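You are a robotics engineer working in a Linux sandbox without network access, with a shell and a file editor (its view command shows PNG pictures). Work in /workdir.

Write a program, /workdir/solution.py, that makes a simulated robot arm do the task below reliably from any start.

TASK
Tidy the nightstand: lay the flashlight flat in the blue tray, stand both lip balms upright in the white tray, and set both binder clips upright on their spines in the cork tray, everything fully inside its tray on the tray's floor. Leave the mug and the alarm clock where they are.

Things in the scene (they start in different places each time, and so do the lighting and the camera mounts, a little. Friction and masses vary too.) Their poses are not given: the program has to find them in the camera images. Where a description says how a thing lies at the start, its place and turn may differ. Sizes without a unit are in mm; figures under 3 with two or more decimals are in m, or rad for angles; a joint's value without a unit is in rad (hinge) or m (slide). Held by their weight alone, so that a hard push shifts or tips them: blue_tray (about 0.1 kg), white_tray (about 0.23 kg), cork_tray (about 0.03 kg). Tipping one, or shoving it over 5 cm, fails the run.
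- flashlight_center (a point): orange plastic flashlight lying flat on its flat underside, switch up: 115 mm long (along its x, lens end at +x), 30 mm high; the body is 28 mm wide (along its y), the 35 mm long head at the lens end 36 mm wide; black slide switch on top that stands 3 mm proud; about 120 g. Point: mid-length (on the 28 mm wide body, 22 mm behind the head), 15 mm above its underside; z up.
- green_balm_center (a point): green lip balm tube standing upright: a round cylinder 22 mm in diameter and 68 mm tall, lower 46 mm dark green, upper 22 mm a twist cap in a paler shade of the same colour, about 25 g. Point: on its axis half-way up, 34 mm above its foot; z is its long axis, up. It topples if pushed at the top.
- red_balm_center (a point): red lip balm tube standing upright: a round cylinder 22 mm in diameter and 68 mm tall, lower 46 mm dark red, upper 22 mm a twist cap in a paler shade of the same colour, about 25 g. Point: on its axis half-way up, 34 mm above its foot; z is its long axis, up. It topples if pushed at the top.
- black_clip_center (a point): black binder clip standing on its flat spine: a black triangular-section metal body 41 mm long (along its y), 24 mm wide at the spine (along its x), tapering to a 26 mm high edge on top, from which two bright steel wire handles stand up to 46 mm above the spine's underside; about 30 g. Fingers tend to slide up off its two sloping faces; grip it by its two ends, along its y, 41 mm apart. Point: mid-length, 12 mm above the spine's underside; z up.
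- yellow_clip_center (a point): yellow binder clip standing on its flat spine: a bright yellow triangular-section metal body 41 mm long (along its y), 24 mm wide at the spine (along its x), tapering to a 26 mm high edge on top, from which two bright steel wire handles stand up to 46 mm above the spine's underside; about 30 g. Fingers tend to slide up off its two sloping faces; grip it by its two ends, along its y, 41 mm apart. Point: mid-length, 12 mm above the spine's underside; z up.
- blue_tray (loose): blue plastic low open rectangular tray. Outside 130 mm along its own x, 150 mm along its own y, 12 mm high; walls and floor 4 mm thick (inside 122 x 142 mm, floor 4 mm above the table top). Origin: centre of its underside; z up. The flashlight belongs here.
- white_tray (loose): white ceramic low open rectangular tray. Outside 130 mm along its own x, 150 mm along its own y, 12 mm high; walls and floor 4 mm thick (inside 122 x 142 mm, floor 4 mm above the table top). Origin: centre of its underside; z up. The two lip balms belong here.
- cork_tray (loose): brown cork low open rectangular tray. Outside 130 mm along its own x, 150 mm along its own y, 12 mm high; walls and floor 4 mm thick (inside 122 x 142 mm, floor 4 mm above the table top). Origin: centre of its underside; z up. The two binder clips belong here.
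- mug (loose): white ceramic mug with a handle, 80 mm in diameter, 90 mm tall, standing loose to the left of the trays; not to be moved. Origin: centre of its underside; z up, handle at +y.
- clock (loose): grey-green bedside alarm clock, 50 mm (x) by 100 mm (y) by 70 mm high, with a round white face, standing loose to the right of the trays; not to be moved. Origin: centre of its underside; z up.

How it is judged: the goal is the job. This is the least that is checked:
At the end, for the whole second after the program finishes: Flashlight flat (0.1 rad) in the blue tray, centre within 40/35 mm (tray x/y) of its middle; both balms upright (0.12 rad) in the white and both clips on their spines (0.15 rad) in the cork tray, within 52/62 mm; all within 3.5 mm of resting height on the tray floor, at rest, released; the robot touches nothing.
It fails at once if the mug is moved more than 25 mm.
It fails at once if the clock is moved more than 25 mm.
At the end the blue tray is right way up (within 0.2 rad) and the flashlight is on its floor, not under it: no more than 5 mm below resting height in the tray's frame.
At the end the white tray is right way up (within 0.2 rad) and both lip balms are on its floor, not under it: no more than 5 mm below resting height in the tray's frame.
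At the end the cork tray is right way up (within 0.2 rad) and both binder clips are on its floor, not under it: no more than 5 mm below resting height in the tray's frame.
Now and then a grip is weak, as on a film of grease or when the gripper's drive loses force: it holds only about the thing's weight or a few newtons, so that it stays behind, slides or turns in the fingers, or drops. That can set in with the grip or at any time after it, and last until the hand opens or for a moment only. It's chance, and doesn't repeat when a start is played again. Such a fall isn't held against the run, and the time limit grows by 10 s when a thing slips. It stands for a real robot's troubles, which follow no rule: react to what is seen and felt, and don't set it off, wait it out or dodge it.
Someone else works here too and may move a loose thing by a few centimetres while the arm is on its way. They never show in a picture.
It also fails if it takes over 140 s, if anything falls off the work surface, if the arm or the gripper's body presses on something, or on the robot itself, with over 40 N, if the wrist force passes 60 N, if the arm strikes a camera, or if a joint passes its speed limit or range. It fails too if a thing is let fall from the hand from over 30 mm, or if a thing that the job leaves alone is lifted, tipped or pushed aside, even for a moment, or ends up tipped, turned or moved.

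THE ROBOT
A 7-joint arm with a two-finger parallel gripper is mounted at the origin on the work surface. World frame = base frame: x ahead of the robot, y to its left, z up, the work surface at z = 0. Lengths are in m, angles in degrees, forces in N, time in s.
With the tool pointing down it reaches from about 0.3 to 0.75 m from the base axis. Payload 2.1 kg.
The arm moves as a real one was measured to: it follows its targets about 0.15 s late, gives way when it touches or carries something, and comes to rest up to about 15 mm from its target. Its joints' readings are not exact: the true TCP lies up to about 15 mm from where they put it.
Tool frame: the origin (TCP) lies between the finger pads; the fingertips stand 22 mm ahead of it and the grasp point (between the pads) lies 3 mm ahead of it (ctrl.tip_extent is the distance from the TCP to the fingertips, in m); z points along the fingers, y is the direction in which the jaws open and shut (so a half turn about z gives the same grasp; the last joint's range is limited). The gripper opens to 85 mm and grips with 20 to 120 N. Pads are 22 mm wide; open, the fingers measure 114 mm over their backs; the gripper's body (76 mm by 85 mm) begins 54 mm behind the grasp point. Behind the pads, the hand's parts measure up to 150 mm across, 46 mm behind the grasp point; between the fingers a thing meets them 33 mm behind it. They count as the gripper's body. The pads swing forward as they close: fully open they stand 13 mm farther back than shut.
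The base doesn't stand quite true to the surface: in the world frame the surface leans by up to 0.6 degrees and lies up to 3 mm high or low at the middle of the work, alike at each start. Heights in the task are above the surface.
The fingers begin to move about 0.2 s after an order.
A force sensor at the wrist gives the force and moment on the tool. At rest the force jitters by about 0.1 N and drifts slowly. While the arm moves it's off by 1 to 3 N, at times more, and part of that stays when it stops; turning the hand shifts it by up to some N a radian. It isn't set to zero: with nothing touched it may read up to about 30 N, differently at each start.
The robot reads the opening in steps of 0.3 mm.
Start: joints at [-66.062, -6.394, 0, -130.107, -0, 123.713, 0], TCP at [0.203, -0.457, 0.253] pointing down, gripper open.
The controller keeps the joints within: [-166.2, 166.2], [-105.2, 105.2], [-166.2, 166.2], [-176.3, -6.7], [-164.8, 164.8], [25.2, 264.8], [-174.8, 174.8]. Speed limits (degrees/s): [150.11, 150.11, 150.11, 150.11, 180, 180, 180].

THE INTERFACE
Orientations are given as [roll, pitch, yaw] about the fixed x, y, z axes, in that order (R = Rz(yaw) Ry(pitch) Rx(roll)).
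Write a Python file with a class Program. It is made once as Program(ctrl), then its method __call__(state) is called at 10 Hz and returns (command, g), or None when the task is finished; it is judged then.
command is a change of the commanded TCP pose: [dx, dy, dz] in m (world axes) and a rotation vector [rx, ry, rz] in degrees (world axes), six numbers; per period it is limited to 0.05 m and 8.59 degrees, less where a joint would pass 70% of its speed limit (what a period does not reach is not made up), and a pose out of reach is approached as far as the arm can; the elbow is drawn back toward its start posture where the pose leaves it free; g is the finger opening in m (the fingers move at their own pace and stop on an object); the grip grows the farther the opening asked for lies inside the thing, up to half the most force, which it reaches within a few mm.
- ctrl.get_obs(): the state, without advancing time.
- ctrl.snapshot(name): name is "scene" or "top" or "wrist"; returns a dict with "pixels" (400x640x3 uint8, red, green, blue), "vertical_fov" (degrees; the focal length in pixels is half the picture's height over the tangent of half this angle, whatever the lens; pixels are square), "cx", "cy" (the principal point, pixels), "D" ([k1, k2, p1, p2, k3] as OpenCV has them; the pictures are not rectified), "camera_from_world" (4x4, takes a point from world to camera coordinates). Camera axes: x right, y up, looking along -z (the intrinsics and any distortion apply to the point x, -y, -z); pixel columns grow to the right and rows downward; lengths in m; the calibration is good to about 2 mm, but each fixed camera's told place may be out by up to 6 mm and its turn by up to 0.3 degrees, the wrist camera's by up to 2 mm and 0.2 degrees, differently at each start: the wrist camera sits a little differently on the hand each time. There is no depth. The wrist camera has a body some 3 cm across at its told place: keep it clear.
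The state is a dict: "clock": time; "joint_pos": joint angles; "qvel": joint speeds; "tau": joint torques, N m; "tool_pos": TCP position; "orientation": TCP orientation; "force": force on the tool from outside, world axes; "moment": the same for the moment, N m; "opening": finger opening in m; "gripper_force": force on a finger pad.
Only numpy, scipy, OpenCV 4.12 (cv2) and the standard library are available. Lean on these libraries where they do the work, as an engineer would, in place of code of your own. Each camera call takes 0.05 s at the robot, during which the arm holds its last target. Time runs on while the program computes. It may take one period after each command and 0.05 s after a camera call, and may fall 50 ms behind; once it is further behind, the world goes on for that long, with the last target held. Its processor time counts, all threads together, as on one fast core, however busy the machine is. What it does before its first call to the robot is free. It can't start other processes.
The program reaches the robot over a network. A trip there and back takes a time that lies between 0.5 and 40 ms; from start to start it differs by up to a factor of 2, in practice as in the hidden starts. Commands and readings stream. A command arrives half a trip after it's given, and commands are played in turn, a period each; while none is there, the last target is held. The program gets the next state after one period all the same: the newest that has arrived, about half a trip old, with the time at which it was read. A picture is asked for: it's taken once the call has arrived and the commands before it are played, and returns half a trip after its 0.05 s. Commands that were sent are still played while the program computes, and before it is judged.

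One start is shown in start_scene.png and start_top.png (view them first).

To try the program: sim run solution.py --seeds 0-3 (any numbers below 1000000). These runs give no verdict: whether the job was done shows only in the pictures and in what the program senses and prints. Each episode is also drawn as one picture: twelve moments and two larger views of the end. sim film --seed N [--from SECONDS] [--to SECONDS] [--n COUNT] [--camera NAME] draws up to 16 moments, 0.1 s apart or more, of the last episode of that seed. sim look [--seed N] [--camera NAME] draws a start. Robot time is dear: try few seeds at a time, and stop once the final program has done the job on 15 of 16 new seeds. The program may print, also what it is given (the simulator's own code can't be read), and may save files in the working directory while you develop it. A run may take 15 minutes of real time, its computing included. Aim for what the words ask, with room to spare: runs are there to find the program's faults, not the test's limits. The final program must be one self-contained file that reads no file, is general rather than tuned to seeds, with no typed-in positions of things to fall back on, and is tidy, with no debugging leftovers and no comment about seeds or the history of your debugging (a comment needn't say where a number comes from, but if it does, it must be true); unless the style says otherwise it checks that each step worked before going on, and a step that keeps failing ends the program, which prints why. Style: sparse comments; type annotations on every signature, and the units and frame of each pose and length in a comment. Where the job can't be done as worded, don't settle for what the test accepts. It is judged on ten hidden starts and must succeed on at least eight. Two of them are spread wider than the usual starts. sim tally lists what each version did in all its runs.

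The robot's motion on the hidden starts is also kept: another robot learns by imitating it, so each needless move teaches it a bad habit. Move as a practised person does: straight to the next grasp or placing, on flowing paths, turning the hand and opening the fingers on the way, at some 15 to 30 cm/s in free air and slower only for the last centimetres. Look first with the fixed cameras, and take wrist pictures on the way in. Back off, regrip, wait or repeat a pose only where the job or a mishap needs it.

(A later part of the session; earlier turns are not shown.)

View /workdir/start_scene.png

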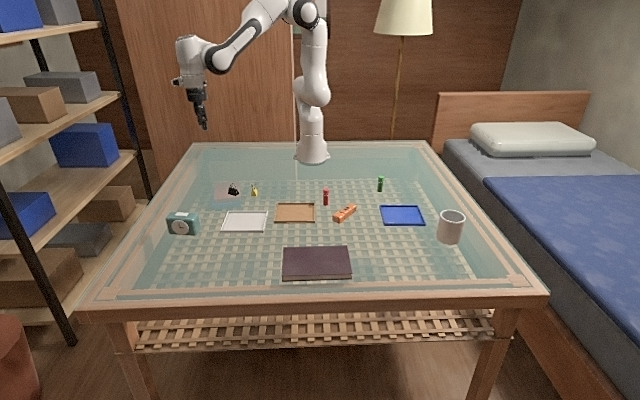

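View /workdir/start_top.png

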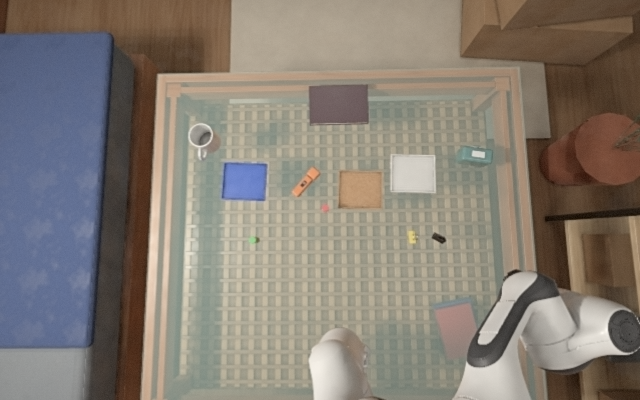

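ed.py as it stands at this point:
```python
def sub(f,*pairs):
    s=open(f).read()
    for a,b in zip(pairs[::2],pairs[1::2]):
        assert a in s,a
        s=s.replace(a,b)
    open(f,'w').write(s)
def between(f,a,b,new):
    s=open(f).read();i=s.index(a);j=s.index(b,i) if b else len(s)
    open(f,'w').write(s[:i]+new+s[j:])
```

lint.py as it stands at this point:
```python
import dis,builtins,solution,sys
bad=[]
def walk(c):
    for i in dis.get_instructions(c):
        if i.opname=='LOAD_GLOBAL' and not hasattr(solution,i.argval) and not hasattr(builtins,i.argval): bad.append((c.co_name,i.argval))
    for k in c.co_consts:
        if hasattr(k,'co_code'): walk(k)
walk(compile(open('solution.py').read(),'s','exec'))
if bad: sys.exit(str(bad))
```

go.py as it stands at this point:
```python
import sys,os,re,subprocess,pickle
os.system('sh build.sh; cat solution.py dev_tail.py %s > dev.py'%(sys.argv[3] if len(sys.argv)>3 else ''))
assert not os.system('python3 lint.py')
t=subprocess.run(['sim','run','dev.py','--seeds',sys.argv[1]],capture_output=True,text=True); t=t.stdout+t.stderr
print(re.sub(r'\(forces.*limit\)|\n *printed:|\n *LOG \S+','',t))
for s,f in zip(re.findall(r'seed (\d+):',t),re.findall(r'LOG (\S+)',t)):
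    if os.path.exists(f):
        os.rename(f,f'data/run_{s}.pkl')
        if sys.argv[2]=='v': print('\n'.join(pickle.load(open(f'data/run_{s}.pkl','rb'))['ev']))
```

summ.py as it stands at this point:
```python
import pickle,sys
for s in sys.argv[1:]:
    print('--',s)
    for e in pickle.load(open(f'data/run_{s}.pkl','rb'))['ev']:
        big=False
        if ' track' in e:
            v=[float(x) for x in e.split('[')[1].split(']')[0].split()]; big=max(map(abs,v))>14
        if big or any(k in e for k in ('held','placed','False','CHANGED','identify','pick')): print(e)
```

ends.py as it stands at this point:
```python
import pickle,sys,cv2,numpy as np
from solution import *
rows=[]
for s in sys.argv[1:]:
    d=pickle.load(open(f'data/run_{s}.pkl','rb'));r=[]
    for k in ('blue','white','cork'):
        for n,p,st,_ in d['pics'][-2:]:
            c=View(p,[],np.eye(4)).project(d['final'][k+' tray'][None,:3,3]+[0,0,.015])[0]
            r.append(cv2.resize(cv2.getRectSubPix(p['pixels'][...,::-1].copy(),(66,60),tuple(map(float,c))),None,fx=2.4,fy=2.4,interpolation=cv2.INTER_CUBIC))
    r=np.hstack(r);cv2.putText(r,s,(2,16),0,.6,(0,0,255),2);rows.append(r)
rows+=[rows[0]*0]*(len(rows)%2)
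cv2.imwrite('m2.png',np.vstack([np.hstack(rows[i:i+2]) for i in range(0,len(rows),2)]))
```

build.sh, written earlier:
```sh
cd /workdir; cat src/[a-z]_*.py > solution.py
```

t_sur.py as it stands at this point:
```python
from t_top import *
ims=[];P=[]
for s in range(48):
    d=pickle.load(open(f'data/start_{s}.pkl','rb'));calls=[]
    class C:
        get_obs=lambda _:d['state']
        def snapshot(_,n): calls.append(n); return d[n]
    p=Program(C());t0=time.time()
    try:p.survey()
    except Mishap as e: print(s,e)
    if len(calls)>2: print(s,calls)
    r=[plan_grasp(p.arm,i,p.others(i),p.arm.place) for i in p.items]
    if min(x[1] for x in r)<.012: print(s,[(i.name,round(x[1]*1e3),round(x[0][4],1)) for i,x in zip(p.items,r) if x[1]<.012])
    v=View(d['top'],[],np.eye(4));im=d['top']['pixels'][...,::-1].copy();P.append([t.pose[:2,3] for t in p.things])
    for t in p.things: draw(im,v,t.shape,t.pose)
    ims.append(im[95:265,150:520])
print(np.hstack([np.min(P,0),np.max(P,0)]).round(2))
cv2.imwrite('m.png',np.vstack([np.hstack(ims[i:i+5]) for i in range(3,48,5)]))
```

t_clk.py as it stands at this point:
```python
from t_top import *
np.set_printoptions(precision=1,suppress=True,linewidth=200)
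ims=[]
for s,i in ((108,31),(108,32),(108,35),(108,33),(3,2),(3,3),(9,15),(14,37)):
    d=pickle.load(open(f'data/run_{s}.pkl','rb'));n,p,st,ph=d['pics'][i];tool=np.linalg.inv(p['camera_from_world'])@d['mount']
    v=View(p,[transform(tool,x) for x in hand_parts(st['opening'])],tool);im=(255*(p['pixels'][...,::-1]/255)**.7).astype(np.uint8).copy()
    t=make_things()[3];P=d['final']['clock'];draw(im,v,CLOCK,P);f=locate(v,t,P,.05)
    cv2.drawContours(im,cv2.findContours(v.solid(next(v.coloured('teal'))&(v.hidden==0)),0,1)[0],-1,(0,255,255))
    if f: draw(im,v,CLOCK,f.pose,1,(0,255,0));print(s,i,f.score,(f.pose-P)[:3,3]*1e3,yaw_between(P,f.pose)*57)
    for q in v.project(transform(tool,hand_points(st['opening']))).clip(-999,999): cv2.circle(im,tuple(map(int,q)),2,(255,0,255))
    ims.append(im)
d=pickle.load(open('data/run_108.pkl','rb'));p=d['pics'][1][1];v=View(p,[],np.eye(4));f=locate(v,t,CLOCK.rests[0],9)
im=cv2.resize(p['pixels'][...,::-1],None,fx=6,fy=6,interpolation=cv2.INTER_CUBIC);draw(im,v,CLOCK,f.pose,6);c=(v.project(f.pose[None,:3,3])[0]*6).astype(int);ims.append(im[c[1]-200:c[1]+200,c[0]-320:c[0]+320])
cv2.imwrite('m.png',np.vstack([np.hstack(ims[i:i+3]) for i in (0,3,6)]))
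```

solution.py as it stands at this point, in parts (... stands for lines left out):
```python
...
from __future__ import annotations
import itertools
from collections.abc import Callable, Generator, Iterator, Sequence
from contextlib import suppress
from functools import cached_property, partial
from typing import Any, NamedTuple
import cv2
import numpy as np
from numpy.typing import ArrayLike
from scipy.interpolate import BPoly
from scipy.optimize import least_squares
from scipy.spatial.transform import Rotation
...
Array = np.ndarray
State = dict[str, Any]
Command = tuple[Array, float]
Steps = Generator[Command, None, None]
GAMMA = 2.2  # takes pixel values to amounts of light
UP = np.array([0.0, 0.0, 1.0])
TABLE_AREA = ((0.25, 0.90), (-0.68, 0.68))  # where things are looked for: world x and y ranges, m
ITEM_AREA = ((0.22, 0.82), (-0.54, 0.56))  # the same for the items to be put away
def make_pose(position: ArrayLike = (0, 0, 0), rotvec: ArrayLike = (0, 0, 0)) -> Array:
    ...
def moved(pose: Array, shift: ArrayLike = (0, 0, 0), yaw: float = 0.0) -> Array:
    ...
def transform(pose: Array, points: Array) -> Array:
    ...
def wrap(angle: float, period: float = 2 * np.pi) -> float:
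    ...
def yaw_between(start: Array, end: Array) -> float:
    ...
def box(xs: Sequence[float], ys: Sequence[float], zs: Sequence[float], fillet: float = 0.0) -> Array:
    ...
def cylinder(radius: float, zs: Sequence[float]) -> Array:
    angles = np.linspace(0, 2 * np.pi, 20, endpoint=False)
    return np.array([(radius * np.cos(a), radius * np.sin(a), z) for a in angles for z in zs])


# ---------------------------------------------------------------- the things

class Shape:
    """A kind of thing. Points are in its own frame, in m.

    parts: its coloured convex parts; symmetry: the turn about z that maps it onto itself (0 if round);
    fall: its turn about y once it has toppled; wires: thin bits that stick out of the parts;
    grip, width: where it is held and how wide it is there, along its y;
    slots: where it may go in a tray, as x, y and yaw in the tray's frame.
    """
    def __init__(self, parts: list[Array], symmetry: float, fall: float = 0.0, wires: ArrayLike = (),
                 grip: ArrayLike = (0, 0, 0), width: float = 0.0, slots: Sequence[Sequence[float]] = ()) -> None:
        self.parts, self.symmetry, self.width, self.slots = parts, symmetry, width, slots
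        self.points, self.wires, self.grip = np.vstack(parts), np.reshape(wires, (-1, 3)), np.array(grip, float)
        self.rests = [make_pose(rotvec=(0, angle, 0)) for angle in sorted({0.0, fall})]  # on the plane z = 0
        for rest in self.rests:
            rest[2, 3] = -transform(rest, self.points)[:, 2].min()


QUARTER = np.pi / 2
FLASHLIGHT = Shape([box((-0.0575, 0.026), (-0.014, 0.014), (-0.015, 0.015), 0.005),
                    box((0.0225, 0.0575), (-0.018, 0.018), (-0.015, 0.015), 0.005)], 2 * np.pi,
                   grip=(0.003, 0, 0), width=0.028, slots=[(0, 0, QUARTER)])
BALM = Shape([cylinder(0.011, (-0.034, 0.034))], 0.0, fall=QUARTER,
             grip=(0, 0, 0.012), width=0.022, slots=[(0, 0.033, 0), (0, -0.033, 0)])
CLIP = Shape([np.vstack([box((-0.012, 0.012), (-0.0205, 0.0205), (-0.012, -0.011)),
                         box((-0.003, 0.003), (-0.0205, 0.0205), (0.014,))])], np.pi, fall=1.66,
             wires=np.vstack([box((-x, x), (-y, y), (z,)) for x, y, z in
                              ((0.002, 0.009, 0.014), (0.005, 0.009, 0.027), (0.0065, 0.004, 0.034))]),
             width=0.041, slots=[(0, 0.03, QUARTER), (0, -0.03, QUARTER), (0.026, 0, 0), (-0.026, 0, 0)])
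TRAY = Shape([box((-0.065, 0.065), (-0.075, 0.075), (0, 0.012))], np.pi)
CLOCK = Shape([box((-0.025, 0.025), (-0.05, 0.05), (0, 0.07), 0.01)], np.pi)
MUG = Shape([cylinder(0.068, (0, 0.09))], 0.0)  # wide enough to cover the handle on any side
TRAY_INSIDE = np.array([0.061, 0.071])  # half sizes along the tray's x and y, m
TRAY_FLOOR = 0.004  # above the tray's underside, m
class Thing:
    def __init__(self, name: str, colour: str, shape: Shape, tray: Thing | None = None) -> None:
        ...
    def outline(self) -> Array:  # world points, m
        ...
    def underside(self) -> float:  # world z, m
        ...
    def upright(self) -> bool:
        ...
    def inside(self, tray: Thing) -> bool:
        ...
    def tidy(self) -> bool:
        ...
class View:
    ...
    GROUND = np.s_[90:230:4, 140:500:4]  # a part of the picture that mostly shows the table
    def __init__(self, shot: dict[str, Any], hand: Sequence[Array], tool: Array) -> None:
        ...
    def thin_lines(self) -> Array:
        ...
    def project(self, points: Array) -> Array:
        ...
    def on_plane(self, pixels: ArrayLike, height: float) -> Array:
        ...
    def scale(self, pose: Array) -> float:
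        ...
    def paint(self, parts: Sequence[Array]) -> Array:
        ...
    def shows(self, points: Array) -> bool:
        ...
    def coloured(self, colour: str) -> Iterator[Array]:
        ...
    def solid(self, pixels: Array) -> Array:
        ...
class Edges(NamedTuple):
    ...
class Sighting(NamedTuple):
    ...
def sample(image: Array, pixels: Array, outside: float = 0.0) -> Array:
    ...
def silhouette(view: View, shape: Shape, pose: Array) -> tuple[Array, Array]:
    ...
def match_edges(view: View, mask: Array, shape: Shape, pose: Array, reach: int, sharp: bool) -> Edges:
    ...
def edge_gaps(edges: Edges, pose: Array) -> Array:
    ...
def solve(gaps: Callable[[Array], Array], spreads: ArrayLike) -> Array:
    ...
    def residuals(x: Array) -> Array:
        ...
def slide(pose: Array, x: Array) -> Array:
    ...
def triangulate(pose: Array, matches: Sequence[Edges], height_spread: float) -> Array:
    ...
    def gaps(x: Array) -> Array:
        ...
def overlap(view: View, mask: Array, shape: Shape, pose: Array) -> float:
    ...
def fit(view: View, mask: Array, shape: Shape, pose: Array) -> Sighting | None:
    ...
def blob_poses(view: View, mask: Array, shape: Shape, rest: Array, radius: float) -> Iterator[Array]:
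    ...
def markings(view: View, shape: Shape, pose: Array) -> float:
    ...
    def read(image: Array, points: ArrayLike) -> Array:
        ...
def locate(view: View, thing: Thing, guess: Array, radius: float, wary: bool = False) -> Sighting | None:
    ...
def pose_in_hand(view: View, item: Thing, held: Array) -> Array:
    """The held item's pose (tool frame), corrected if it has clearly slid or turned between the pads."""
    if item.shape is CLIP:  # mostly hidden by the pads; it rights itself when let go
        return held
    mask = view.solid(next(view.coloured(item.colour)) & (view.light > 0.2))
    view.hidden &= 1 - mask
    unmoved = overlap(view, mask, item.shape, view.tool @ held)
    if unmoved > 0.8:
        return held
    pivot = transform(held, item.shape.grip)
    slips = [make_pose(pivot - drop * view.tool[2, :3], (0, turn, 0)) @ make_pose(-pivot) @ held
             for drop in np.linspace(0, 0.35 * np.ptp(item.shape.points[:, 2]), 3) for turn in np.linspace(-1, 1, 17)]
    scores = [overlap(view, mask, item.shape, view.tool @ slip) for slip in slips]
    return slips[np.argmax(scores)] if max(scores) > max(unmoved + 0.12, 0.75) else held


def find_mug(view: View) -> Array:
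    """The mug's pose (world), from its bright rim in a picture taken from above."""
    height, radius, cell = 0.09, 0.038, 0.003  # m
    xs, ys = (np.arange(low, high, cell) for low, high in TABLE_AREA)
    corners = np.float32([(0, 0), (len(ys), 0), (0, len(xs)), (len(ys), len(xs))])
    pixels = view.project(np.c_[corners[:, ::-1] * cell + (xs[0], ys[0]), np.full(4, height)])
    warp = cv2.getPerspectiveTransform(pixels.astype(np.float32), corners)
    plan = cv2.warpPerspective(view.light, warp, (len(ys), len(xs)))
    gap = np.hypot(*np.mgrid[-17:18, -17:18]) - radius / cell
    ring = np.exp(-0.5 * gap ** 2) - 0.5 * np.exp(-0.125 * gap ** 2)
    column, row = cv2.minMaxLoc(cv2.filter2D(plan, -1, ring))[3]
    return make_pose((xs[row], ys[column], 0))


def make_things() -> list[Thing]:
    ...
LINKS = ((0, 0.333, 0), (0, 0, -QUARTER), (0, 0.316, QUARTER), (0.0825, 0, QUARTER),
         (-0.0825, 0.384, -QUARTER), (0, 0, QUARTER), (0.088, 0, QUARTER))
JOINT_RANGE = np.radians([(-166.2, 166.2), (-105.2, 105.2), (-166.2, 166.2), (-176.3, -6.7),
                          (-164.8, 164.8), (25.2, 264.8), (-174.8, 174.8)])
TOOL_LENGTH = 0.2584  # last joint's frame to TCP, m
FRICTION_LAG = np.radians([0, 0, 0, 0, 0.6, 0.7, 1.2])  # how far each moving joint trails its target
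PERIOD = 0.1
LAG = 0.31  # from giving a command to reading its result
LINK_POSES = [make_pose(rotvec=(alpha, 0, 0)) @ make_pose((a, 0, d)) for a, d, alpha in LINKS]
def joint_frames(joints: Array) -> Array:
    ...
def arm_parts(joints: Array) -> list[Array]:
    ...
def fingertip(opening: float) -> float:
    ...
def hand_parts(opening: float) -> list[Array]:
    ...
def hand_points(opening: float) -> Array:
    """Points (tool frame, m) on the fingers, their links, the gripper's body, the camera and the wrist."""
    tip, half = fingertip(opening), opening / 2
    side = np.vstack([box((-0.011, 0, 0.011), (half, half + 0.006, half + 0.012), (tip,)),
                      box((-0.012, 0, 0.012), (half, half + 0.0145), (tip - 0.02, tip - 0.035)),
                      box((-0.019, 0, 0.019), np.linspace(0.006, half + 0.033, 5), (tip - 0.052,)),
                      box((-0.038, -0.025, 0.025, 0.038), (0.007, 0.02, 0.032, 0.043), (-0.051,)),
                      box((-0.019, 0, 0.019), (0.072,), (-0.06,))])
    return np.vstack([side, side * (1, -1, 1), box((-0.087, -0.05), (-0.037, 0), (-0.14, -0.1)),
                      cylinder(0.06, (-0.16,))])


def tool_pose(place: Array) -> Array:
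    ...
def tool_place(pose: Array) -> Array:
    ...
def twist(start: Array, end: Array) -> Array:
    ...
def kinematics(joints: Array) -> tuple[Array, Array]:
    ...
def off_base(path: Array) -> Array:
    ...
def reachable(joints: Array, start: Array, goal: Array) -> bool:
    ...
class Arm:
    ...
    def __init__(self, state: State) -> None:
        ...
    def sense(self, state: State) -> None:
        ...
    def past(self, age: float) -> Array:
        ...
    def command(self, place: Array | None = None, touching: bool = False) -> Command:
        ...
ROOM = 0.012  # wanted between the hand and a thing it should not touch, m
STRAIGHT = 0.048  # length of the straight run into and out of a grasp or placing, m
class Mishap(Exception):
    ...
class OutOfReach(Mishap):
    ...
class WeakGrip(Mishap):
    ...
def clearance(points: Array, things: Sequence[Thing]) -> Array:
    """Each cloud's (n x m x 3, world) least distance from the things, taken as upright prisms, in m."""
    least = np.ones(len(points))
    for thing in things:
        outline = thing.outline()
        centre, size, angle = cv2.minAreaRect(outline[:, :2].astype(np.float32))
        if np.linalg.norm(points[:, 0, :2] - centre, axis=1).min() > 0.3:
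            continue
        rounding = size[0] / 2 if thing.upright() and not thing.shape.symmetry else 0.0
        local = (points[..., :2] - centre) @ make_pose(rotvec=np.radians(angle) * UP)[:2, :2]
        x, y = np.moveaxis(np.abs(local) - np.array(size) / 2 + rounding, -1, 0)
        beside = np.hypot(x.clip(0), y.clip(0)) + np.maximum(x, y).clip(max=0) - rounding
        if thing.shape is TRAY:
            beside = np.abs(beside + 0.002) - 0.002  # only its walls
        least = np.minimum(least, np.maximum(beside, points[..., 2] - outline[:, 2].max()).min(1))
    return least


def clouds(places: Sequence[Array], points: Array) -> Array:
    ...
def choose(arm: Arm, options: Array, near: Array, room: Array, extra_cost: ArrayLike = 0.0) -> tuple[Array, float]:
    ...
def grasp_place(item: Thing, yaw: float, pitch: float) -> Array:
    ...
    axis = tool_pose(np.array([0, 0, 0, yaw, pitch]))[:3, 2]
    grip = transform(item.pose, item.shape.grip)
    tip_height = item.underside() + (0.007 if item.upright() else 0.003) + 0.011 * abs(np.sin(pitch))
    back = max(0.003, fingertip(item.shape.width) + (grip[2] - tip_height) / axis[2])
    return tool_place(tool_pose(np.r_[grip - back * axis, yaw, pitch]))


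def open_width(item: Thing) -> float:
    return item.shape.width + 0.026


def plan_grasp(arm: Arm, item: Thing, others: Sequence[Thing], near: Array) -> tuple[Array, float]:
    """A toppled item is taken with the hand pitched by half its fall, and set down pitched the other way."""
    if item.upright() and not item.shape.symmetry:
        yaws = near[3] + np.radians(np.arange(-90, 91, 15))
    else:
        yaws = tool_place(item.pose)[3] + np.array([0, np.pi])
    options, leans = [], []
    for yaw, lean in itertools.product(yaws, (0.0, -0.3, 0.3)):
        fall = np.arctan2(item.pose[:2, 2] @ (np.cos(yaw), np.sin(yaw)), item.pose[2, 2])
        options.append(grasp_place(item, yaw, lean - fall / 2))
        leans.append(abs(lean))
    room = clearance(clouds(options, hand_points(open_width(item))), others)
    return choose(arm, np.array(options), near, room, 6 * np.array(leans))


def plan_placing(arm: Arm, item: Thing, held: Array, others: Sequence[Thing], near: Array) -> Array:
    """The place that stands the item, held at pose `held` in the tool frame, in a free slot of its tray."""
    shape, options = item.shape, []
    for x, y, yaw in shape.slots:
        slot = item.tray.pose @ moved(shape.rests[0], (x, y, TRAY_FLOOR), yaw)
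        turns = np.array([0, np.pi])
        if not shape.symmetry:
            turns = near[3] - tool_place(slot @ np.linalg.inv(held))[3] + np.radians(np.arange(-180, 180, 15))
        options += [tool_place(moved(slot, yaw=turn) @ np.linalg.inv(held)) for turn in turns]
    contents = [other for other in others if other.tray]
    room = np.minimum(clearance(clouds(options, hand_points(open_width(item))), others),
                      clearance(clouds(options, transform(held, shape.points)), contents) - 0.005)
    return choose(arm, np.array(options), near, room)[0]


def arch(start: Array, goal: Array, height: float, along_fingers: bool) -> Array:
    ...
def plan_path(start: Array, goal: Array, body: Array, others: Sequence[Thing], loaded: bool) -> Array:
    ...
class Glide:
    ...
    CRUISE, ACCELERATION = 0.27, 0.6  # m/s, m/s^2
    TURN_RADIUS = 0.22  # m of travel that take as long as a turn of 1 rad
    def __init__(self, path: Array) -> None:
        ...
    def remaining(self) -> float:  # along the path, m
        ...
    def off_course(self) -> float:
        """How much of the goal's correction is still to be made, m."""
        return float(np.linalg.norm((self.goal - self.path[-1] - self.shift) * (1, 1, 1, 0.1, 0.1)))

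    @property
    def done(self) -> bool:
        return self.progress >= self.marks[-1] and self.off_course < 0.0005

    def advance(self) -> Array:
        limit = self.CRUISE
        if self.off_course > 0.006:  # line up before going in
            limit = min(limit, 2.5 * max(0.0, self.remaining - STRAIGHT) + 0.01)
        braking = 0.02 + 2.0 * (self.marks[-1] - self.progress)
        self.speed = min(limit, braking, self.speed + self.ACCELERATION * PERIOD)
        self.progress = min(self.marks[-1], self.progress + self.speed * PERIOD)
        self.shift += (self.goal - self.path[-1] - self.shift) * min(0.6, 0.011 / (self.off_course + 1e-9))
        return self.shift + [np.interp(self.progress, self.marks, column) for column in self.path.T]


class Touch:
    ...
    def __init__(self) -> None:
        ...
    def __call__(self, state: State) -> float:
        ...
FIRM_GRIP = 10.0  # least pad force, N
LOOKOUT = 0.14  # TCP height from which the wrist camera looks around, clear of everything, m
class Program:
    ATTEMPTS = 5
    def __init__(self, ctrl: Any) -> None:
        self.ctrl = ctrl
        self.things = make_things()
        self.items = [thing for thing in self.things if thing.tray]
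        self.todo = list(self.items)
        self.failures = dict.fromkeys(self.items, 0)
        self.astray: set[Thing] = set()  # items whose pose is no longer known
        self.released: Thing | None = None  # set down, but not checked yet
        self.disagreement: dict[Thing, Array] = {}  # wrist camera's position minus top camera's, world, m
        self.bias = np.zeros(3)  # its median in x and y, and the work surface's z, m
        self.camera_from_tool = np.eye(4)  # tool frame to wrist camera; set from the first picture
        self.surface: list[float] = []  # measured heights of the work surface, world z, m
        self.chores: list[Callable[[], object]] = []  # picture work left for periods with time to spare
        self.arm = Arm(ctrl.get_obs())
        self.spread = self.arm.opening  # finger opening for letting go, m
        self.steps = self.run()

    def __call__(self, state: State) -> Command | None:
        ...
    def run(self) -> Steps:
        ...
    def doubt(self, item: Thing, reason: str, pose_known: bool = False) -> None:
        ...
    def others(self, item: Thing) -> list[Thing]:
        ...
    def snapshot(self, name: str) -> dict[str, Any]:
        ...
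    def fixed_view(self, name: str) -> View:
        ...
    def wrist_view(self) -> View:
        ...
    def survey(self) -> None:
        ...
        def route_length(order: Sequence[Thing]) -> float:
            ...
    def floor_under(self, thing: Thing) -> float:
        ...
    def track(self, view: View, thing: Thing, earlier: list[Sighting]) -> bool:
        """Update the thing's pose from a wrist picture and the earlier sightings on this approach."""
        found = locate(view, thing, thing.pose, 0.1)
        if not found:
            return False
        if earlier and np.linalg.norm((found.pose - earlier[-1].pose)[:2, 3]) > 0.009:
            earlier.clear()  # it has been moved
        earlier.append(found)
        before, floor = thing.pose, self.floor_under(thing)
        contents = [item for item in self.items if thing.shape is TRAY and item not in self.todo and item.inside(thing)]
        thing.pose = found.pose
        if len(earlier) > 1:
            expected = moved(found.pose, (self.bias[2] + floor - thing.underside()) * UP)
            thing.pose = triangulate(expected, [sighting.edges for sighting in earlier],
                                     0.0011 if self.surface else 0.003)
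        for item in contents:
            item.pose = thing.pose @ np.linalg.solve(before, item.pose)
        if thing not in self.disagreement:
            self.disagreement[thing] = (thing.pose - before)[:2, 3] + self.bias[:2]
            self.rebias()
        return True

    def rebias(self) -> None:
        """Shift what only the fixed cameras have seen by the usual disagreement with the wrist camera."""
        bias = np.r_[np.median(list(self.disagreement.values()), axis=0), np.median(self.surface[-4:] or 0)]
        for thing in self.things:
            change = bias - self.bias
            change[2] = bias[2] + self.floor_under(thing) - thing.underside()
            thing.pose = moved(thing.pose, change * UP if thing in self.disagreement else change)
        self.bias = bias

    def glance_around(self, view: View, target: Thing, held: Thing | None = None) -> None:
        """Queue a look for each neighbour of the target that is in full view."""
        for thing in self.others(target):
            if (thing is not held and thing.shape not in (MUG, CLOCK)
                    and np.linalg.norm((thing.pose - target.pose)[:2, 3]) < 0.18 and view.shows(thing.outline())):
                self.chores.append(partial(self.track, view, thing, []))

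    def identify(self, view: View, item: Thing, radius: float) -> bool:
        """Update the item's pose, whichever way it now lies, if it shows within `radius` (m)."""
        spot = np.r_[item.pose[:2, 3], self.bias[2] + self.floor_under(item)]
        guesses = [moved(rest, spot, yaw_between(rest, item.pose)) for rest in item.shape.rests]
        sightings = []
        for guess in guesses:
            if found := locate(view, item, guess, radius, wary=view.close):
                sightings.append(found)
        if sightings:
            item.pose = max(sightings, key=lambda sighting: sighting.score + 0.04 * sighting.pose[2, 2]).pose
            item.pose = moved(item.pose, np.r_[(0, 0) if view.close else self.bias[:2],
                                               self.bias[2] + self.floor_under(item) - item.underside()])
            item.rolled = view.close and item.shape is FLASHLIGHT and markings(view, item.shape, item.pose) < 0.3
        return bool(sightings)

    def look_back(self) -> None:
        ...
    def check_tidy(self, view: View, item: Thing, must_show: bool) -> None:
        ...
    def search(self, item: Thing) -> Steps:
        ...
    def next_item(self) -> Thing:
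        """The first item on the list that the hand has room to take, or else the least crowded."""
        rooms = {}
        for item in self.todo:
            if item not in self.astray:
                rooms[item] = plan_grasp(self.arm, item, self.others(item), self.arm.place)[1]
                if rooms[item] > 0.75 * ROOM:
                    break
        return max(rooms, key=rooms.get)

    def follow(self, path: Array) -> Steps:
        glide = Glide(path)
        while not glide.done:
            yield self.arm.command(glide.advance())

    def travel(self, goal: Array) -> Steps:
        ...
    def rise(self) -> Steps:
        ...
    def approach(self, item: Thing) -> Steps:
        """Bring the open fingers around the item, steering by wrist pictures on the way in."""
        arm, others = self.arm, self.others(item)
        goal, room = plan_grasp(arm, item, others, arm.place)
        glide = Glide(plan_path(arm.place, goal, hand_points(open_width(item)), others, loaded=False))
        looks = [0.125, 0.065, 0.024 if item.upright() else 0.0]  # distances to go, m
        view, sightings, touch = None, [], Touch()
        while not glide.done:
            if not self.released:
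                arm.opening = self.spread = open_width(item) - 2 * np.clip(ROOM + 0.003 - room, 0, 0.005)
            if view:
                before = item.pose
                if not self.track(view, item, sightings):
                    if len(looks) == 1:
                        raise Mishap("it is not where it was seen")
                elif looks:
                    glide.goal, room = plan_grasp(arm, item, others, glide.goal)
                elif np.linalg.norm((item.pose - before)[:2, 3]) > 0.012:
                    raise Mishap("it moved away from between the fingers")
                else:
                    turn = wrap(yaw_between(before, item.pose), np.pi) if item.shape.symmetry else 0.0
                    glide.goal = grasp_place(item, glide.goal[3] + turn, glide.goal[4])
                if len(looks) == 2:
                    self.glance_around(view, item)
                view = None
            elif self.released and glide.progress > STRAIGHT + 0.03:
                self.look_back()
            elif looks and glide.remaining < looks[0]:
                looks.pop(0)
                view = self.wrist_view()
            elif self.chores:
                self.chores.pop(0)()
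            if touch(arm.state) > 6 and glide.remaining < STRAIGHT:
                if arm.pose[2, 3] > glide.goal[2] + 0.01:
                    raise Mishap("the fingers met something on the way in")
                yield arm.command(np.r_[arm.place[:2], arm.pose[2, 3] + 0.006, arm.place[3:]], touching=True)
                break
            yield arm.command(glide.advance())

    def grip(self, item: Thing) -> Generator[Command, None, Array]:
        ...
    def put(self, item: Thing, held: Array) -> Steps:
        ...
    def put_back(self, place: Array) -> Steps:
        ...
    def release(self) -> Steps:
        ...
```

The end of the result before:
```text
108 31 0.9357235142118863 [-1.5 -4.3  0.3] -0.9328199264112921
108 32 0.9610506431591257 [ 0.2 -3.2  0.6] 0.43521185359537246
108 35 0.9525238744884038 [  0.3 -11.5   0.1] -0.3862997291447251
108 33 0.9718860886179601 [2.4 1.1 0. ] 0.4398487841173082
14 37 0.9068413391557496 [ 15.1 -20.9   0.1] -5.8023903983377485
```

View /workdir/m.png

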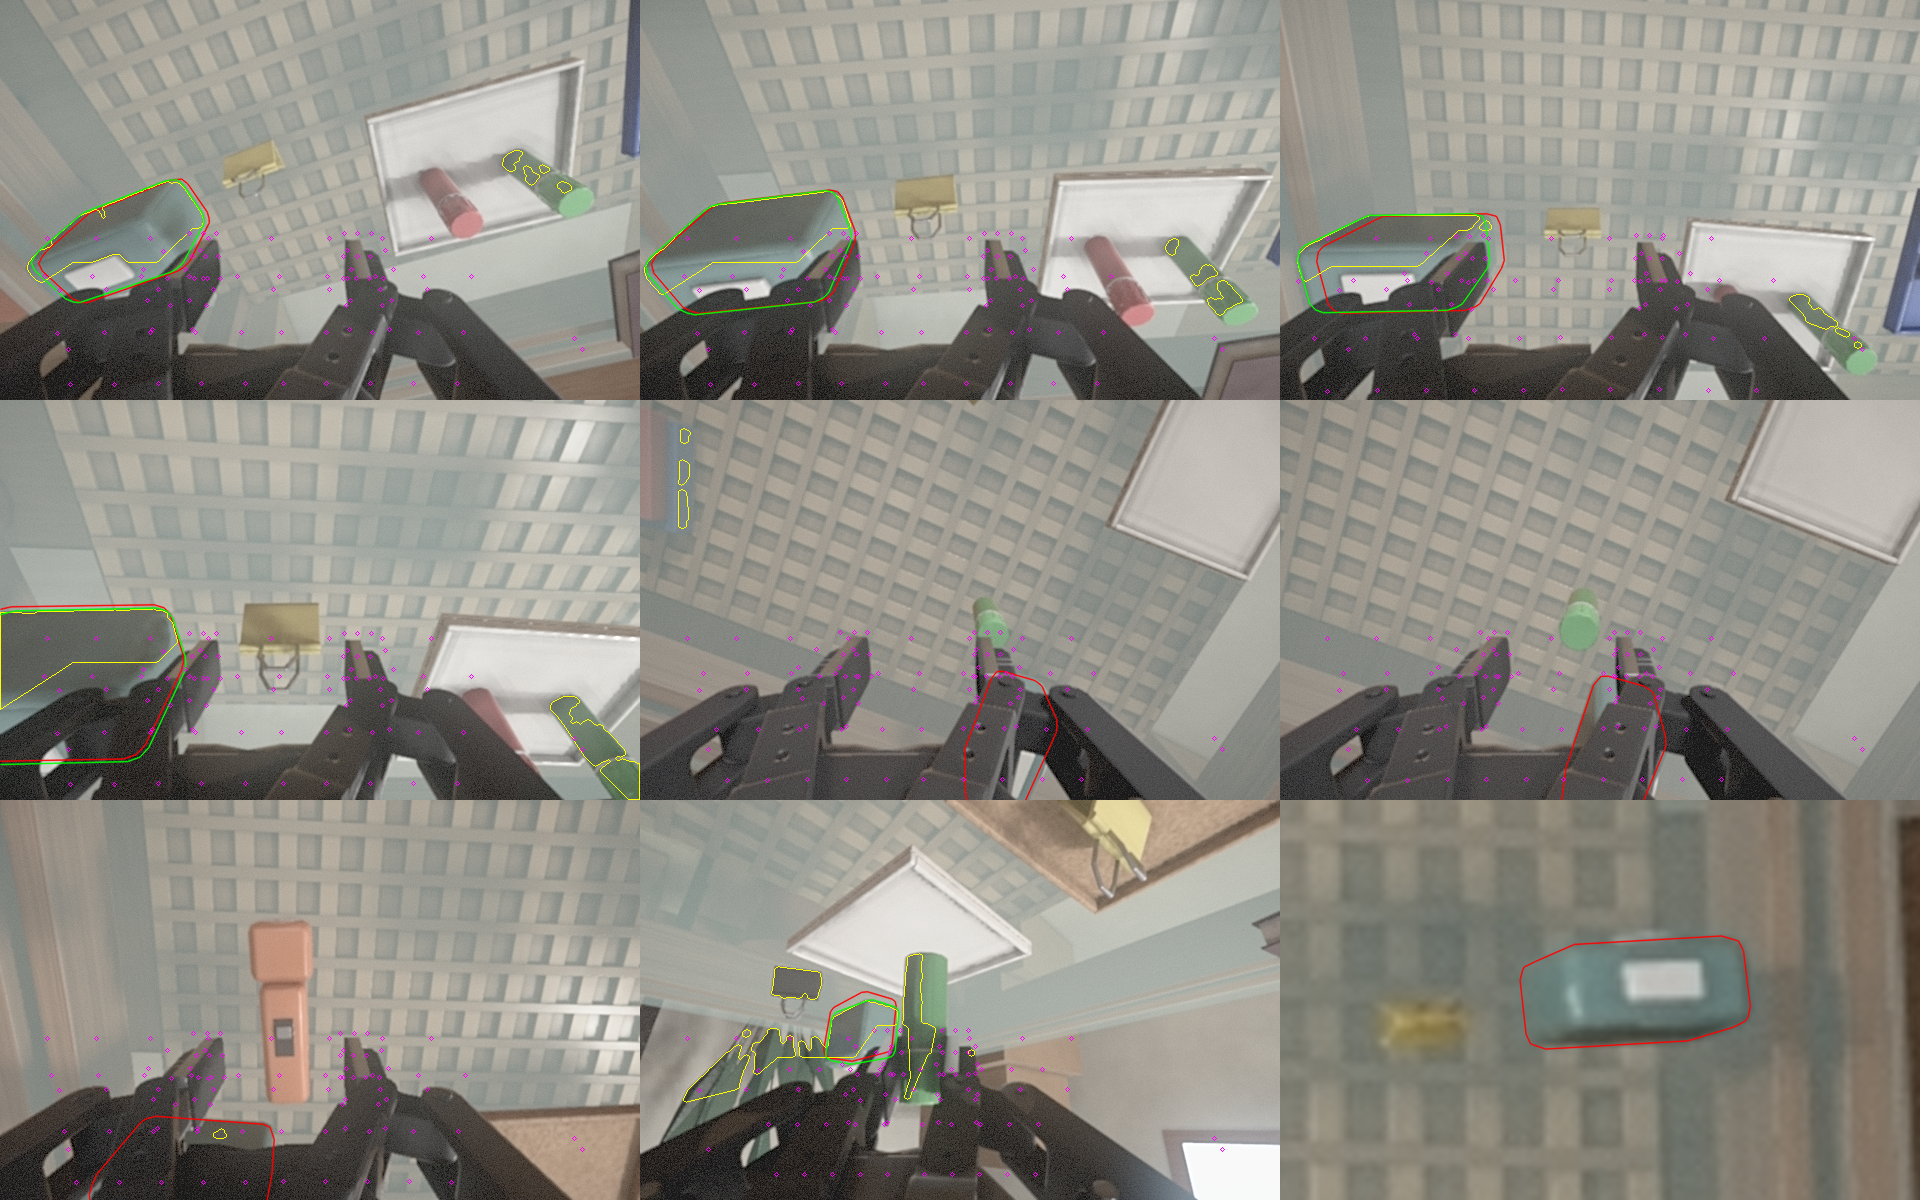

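```bash
cd /workdir; python3 - <<'E'
from ed import *
between('src/b_robot.py','                      box((-0.012, 0, 0.012), (half, half + 0.0145)','    return np.vstack([side','''                      box((-0.012, 0, 0.012), (half, half + 0.0145), (tip - 0.015, tip - 0.03)),
                      box((-0.014, 0, 0.014), (half + 0.022, half + 0.033), (tip - 0.042,)),
                      box((-0.02, 0.02), (0.006, half / 2, half, half + 0.014), (tip - 0.046,)),
                      box((-0.014, 0, 0.014), (0.058 + 0.4 * half,), (-0.043, -0.07)),
                      box((-0.038, -0.025, 0.025, 0.038), (0.007, 0.02, 0.032, 0.043), (-0.051,))])
''')
f='src/a_vision.py'
between(f,'    if item.shape is CLIP:  # mostly hidden','def find_mug','''    if item.shape is not FLASHLIGHT:  # a balm hangs upright from its grip, and a clip rights itself when let go
        return held
    mask = view.solid(next(view.coloured(item.colour)) & (view.light > 0.2))
    view.hidden &= 1 - mask
    unmoved = overlap(view, mask, item.shape, view.tool @ held)
    if unmoved > 0.8:
        return held
    pivot = transform(held, item.shape.grip)
    slips = [make_pose(pivot - drop * view.tool[2, :3], (0, turn, 0)) @ make_pose(-pivot) @ held
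             for drop in (0, 0.005, 0.01) for turn in np.linspace(-1, 1, 17)]  # m downward, rad
    scores = [overlap(view, mask, item.shape, view.tool @ slip) for slip in slips]
    return slips[np.argmax(scores)] if max(scores) > max(unmoved + 0.12, 0.8) else held


''')
sub(f,'as x, y and yaw in the tray\'s frame.','as x, y and yaw in the tray\'s frame; the first `usual` are preferred.',
'''width: float = 0.0, slots: Sequence[Sequence[float]] = ()) -> None:
        self.parts, self.symmetry, self.width, self.slots = parts, symmetry, width, slots
''','''width: float = 0.0, leans: Sequence[float] = (),
                 slots: Sequence[Sequence[float]] = (), usual: int = 1) -> None:
        self.parts, self.symmetry, self.width, self.leans = parts, symmetry, width, leans
        self.slots, self.usual = slots, usual
''','along its y;\n','along its y;\n    leans: how far the hand may pitch to keep clear of a neighbour;\n',
'width=0.028, slots','width=0.028, leans=(0.3, 0.6), slots','''width=0.022, slots=[(0, 0.033, 0), (0, -0.033, 0)])''','''width=0.022, leans=(0.3,),
             slots=[(0, 0.036, 0), (0, -0.036, 0), (0.034, 0, 0), (-0.034, 0, 0)], usual=2)''',
'''width=0.041, slots=[(0, 0.03, QUARTER), (0, -0.03, QUARTER), (0.026, 0, 0), (-0.026, 0, 0)])''','''width=0.041, leans=(0.3, 0.6, 0.8),
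             slots=[(0, 0.03, QUARTER), (0, -0.03, QUARTER), (0.026, 0, 0), (-0.026, 0, 0),
                    (0, 0.046, QUARTER), (0, -0.046, QUARTER), (0.037, 0, 0), (-0.037, 0, 0)], usual=4)''')
f='src/c_plan.py'
sub(f,'''        least = np.minimum(least, np.maximum(beside, points[..., 2] - outline[:, 2].max()).min(1))
''','''        gaps = np.maximum(beside, points[..., 2] - outline[:, 2].max()).min(1)
        least = np.minimum(least, gaps - 0.006 * (thing.shape is CLOCK))  # the mug's shape has its own margin
''','''    options, leans = [], []
    for yaw, lean in itertools.product(yaws, (0.0, -0.3, 0.3)):
''','''    sizes = np.array(item.shape.leans if item.upright() else item.shape.leans[:1])
    options, leans = [], []
    for yaw, lean in itertools.product(yaws, np.r_[0, sizes, -sizes]):
''','room, 6 * np.array(leans))','room, 5 * np.array(leans) + (np.array(leans) > 0))','''    shape, options = item.shape, []
    for x, y, yaw in shape.slots:''','''    shape, options, spare = item.shape, [], []
    for index, (x, y, yaw) in enumerate(shape.slots):''','''    contents = [''','''        spare += [index >= shape.usual] * len(turns)
    contents = [''','near, room)[0]','near, room, 2.5 * np.array(spare))[0]',
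'''    room = clearance(clouds(options, hand_points(open_width(item))), others)
''','''    room = clearance(clouds(options, hand_points(open_width(item, 0))), others)
''','''def open_width(item: Thing) -> float:
    return item.shape.width + 0.026
''','''def open_width(item: Thing, room: float = 1.0) -> float:
    """The finger opening (m) for going around the item; it is narrower where `room` (m) is short."""
    return item.shape.width + 0.016 + 2 * float(np.clip(room - ROOM - 0.003, 0, 0.005))
''')
f='src/d_task.py'
sub(f,'open_width(item) - 2 * np.clip(ROOM + 0.003 - room, 0, 0.005)','open_width(item, room)','hand_points(open_width(item)), others, loaded=False','hand_points(open_width(item, room)), others, loaded=False',
'if rooms[item] > 0.75 * ROOM:','if rooms[item] > ROOM:','def advance(self) -> Array:','def advance(self, careful: bool = False) -> Array:','braking = 0.02 + 2.0 *','braking = 0.02 + (1.1 if careful else 2.0) *',
'''                break
            yield arm.command(glide.advance())
''','''                break
            yield arm.command(glide.advance(careful=room < ROOM))
''','''        self.bias = np.zeros(3)''','''        self.assumed = {thing: np.zeros(2) for thing in self.things}  # the same, guessed until it is measured
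        self.bias = np.zeros(3)''','(thing.pose - before)[:2, 3] + self.bias[:2]','(thing.pose - before)[:2, 3] + self.assumed[thing]')
between(f,'        """Shift what only','    def identify','''        """Shift what only the fixed cameras have seen by their disagreement with the wrist camera nearby."""
        usual = np.median(list(self.disagreement.values()), axis=0)
        self.bias = np.r_[usual, np.median(self.surface[-4:] or 0)]
        excess = np.array(list(self.disagreement.values())) - usual
        unmoved = np.linalg.norm(excess, axis=1) < 0.014
        for thing in self.things:
            shift = np.r_[0, 0, self.bias[2] + self.floor_under(thing) - thing.underside()]
            if thing not in self.disagreement:
                distances = np.array([np.linalg.norm((seen.pose - thing.pose)[:2, 3]) for seen in self.disagreement])
                weights = unmoved * np.exp(-(distances / 0.2) ** 2)
                shift[:2] = usual + weights @ excess / (weights.sum() + 0.2) - self.assumed[thing]
                self.assumed[thing] += shift[:2]
            thing.pose = moved(thing.pose, shift)

    def glance_around(self, view: View, target: Thing, held: Thing | None = None) -> None:
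        """Queue a look for each neighbour of the target that shows well enough, the nearest first."""
        distances = {thing: np.linalg.norm((thing.pose - target.pose)[:2, 3]) for thing in self.others(target)
                     if thing is not held and thing.shape is not MUG}
        radius = 0.18 if len(self.disagreement) > 2 else 0.35  # m
        for thing in sorted(distances, key=distances.get):
            beside_clock = thing.shape is CLOCK and distances[thing] < 0.15
            if beside_clock or (distances[thing] < radius and view.shows(thing.outline())):
                self.chores.append(partial(self.track, view, thing, []))

''')
between(f,'        """The first item on the list','    def follow','''        """The first item on the list that has room for a plain grasp, or else the least crowded."""
        ease = {}
        for item in self.todo:
            if item not in self.astray:
                place, room = plan_grasp(self.arm, item, self.others(item), self.arm.place)
                if room > ROOM and abs(place[4]) < 0.1:
                    return item
                ease[item] = room
        return max(ease, key=ease.get)

''')
sub('t_sur.py','if min(x[1] for x in r)<.012:','if any(x[1]<.012 or abs(x[0][4])>.1 for x in r):','if x[1]<.012])','if x[1]<.012 or abs(x[0][4])>.1])','round(x[0][4],1)','float(round(x[0][4],1))')
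E
sh build.sh; python3 lint.py; awk 'length>120{print FNR}' solution.py; python3 t_sur.py | head -24; python3 - <<'E'
from solution import *
import pickle
d=pickle.load(open('data/run_108.pkl','rb'));t=make_things()[3];t.pose=d['final']['clock']
for st,*_ in d['log']:
    if 36<st['clock']<36.5 or 40.6<st['clock']<40.8: print(st['clock'],1e3*clearance(transform(Arm(st).pose,hand_points(st['opening']))[None],[t])+6)
E
python3 go.py 108,27,20 q; python3 summ.py 108 27 20;python3 ends.py 108 27 20
```

View /workdir/m2.png

```text
0 [('yellow clip', 51, -0.3)]
1 [('black clip', 75, -0.3), ('yellow clip', 97, -0.3)]
2 [('black clip', 12, 0.0)]
3 [('black clip', 27, -0.3)]
6 [('flashlight', 50, -0.3)]
7 [('black clip', 11, -0.3)]
8 [('flashlight', 144, -0.3), ('red balm', 11, 0.0), ('yellow clip', 17, -0.3)]
9 [('red balm', 28, -0.3)]
10 [('yellow clip', 18, -0.3)]
11 [('black clip', 80, -0.3)]
12 [('green balm', 79, -0.3), ('yellow clip', 46, -0.3)]
14 [('flashlight', 11, 0.0), ('green balm', 53, -0.3), ('black clip', 11, 0.0)]
15 [('flashlight', 4, 0.0), ('green balm', 33, -0.3), ('red balm', 53, -0.3)]
16 [('green balm', 14, -0.3)]
18 [('green balm', 118, -0.3), ('yellow clip', 5, 0.0)]
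19 [('flashlight', 11, 0.0), ('yellow clip', 15, -0.3)]
20 [('flashlight', 20, 0.3)]
23 [('black clip', 11, 0.0), ('yellow clip', 13, 0.3)]
25 [('flashlight', 10, -0.3), ('yellow clip', 11, 0.0)]
27 [('black clip', 12, -0.6)]
28 [('black clip', 0, 0.0), ('yellow clip', 127, -0.3)]
29 [('red balm', 56, -0.3)]
30 [('yellow clip', 111, -0.3)]
31 [('flashlight', 47, -0.3), ('black clip', 11, 0.0)]
36.0333 [18.83697745]
36.2167 [5.80677478]
36.3167 [2.90130073]
36.4167 [1.85390744]
40.625 [0.15275456]
40.725 [0.03601763]
seed 108: ran (41.28 s, 0.36 s of it while the program computed)
  peaks : {'wrist_N': 8.62, 'joint_speed': 0.68}; upsets: ['flashlight was moved 27 mm at 1.6 s']
    Everything is in its tray.
seed 27: ran (40.53 s, 0.39 s of it while the program computed)
  peaks : {'wrist_N': 8.09, 'joint_speed': 0.65}; upsets: ['flashlight was moved 32 mm at 2.1 s']
    Everything is in its tray.
seed 20: ran (40.28 s, 0.27 s of it while the program computed)
  peaks : {'wrist_N': 7.92, 'joint_speed': 0.36}; upsets: ['flashlight was moved 26 mm at 1.1 s']
    yellow clip: the grip went weak (try 1 of 5).
    Everything is in its tray.
seed 20 drawn, picture: /workdir/pics/film_93_20.png
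seed 27 drawn, picture: /workdir/pics/film_93_27.png
seed 108 drawn, picture: /workdir/pics/film_93_108.png
3 run

-- 108
0.1 pick green balm
4.5   held [-1.   0.  14.7] open 20.3 F 59 yaw,pitch [-66.1   0. ] room [15.2]
6.1   track 5 white tray False [0. 0. 0.] dyaw 0.0 under -3.1 tcpz 145
6.2   track 5 flashlight 0.87 n1 [-20.  -26.7   0. ] dyaw -176.4 under -3.1 tcpz 145
7.7   placed [ 0.9 35.8 42.3] under 5.2 yaw,pitch [-66.1   0.2] room [24.8]
7.7 pick black clip
12.2   held [-2.7  0.  16.2] open 39.3 F 61 yaw,pitch [7.9 0. ] room [42.]
13.2   track 11 cork tray False [0. 0. 0.] dyaw 0.0 under -3.1 tcpz 116
15.2   placed [-26.1   1.2  17.8] under 2.7 yaw,pitch [-4.   0.4] room [22.8]
15.2 pick flashlight
19.1   held [ 2.5  0.  13.5] open 27.1 F 60 yaw,pitch [-70.2   0. ] room [43.5]
22.1   placed [-0.9 -1.3 18.2] under 4.6 yaw,pitch [-85.8  -0.2] room [19.4]
22.1 pick red balm
25.3   held [-0.1  0.  15.1] open 20.3 F 59 yaw,pitch [-85.8   0. ] room [44.3]
28.7   placed [  1.2 -34.7  40.2] under 9.3 yaw,pitch [-85.8   0. ] room [23.1]
28.7 pick yellow clip
33.7   held [-1.2  0.  24.2] open 39.0 F 63 yaw,pitch [ 3.9 45.8] room [12.8]
36.1   track 29 cork tray False [0. 0. 0.] dyaw 0.0 under 0.8 tcpz 119
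37.7   placed [  1.4 -44.2  24. ] under -0.7 yaw,pitch [86.8 46.1] room [11.9]
-- 27
0.1 pick yellow clip
3.9   held [-1.8  0.  16.6] open 39.3 F 61 yaw,pitch [-102.9    0. ] room [17.4]
7.1   placed [  0.4 -32.   19.7] under 6.4 yaw,pitch [-95.2   0.5] room [15.5]
7.1 pick flashlight
8.3   track 8 flashlight 0.94 n1 [-26.2  10.6   0. ] dyaw -1.1 under 1.3 tcpz 124
10.4   held [-2.1  0.  14.9] open 27.1 F 60 yaw,pitch [-122.2    0. ] room [39.3]
13.9   placed [-0.5  1.  21.7] under 11.8 yaw,pitch [-87.5  -0.1] room [20.4]
13.9 pick green balm
17.1   held [-0.4  0.  16. ] open 20.3 F 59 yaw,pitch [-87.5   0. ] room [84.7]
21.2   placed [  1.4 -39.2  37.8] under 4.9 yaw,pitch [-72.5  -0. ] room [21.6]
21.2 pick red balm
24.3   held [-0.1  0.  16. ] open 20.3 F 59 yaw,pitch [-72.5   0. ] room [60.]
27.5   placed [ 0.  35.5 38.9] under 7.2 yaw,pitch [-72.5   0. ] room [22.7]
27.5 pick black clip
32.7   held [-1.1  0.  24.6] open 38.6 F 62 yaw,pitch [70.2 45.8] room [3.5]
35.1   track 29 cork tray False [0. 0. 0.] dyaw 0.0 under 1.7 tcpz 139
37.0   placed [ 3.  31.7 20.8] under 2.5 yaw,pitch [84.3 46. ] room [-0.6]
-- 20
0.2 pick red balm
3.7   held [-2.  0. 15.] open 20.3 F 59 yaw,pitch [-66.1   0. ] room [22.]
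8.3   placed [  2.4 -37.8  36.6] under 4.4 yaw,pitch [-66.1   0.3] room [19.4]
8.3 pick yellow clip
11.2   held [ 0.9  0.  16.4] open 39.0 F 61 yaw,pitch [-87.5   0. ] room [22.4]
12.8   held [ 0.2  0.  15.6] open 39.0 F 61 yaw,pitch [-87.5   0. ] room [22.4]
15.7   placed [ 0.2 30.8 18.2] under 9.6 yaw,pitch [-87.2   0.1] room [15.4]
15.7 pick black clip
19.0   held [-0.4  0.  16.4] open 39.3 F 60 yaw,pitch [-86.5   0. ] room [41.7]
21.9   placed [  0.6 -29.9  18. ] under 8.4 yaw,pitch [-87.3  -0.1] room [15.4]
21.9 pick green balm
25.2   held [ 0.8  0.  15. ] open 20.3 F 59 yaw,pitch [-72.3   0. ] room [58.8]
28.6   placed [ 1.2 35.3 38.3] under 7.7 yaw,pitch [-57.3  -0.2] room [21.1]
28.6 pick flashlight
32.0   track 26 flashlight 0.95 n1 [-23.5  20.6   0. ] dyaw 2.5 under 3.9 tcpz 149
32.1   track 26 clock False [0. 0. 0.] dyaw 0.0 under 3.9 tcpz 149
34.3   held [ 2.   0.  14.3] open 27.1 F 60 yaw,pitch [-68.7   0. ] room [37.2]
37.4   placed [-1.4 -0.8 18.2] under 7.8 yaw,pitch [-87.4  -0.3] room [19.3]
```

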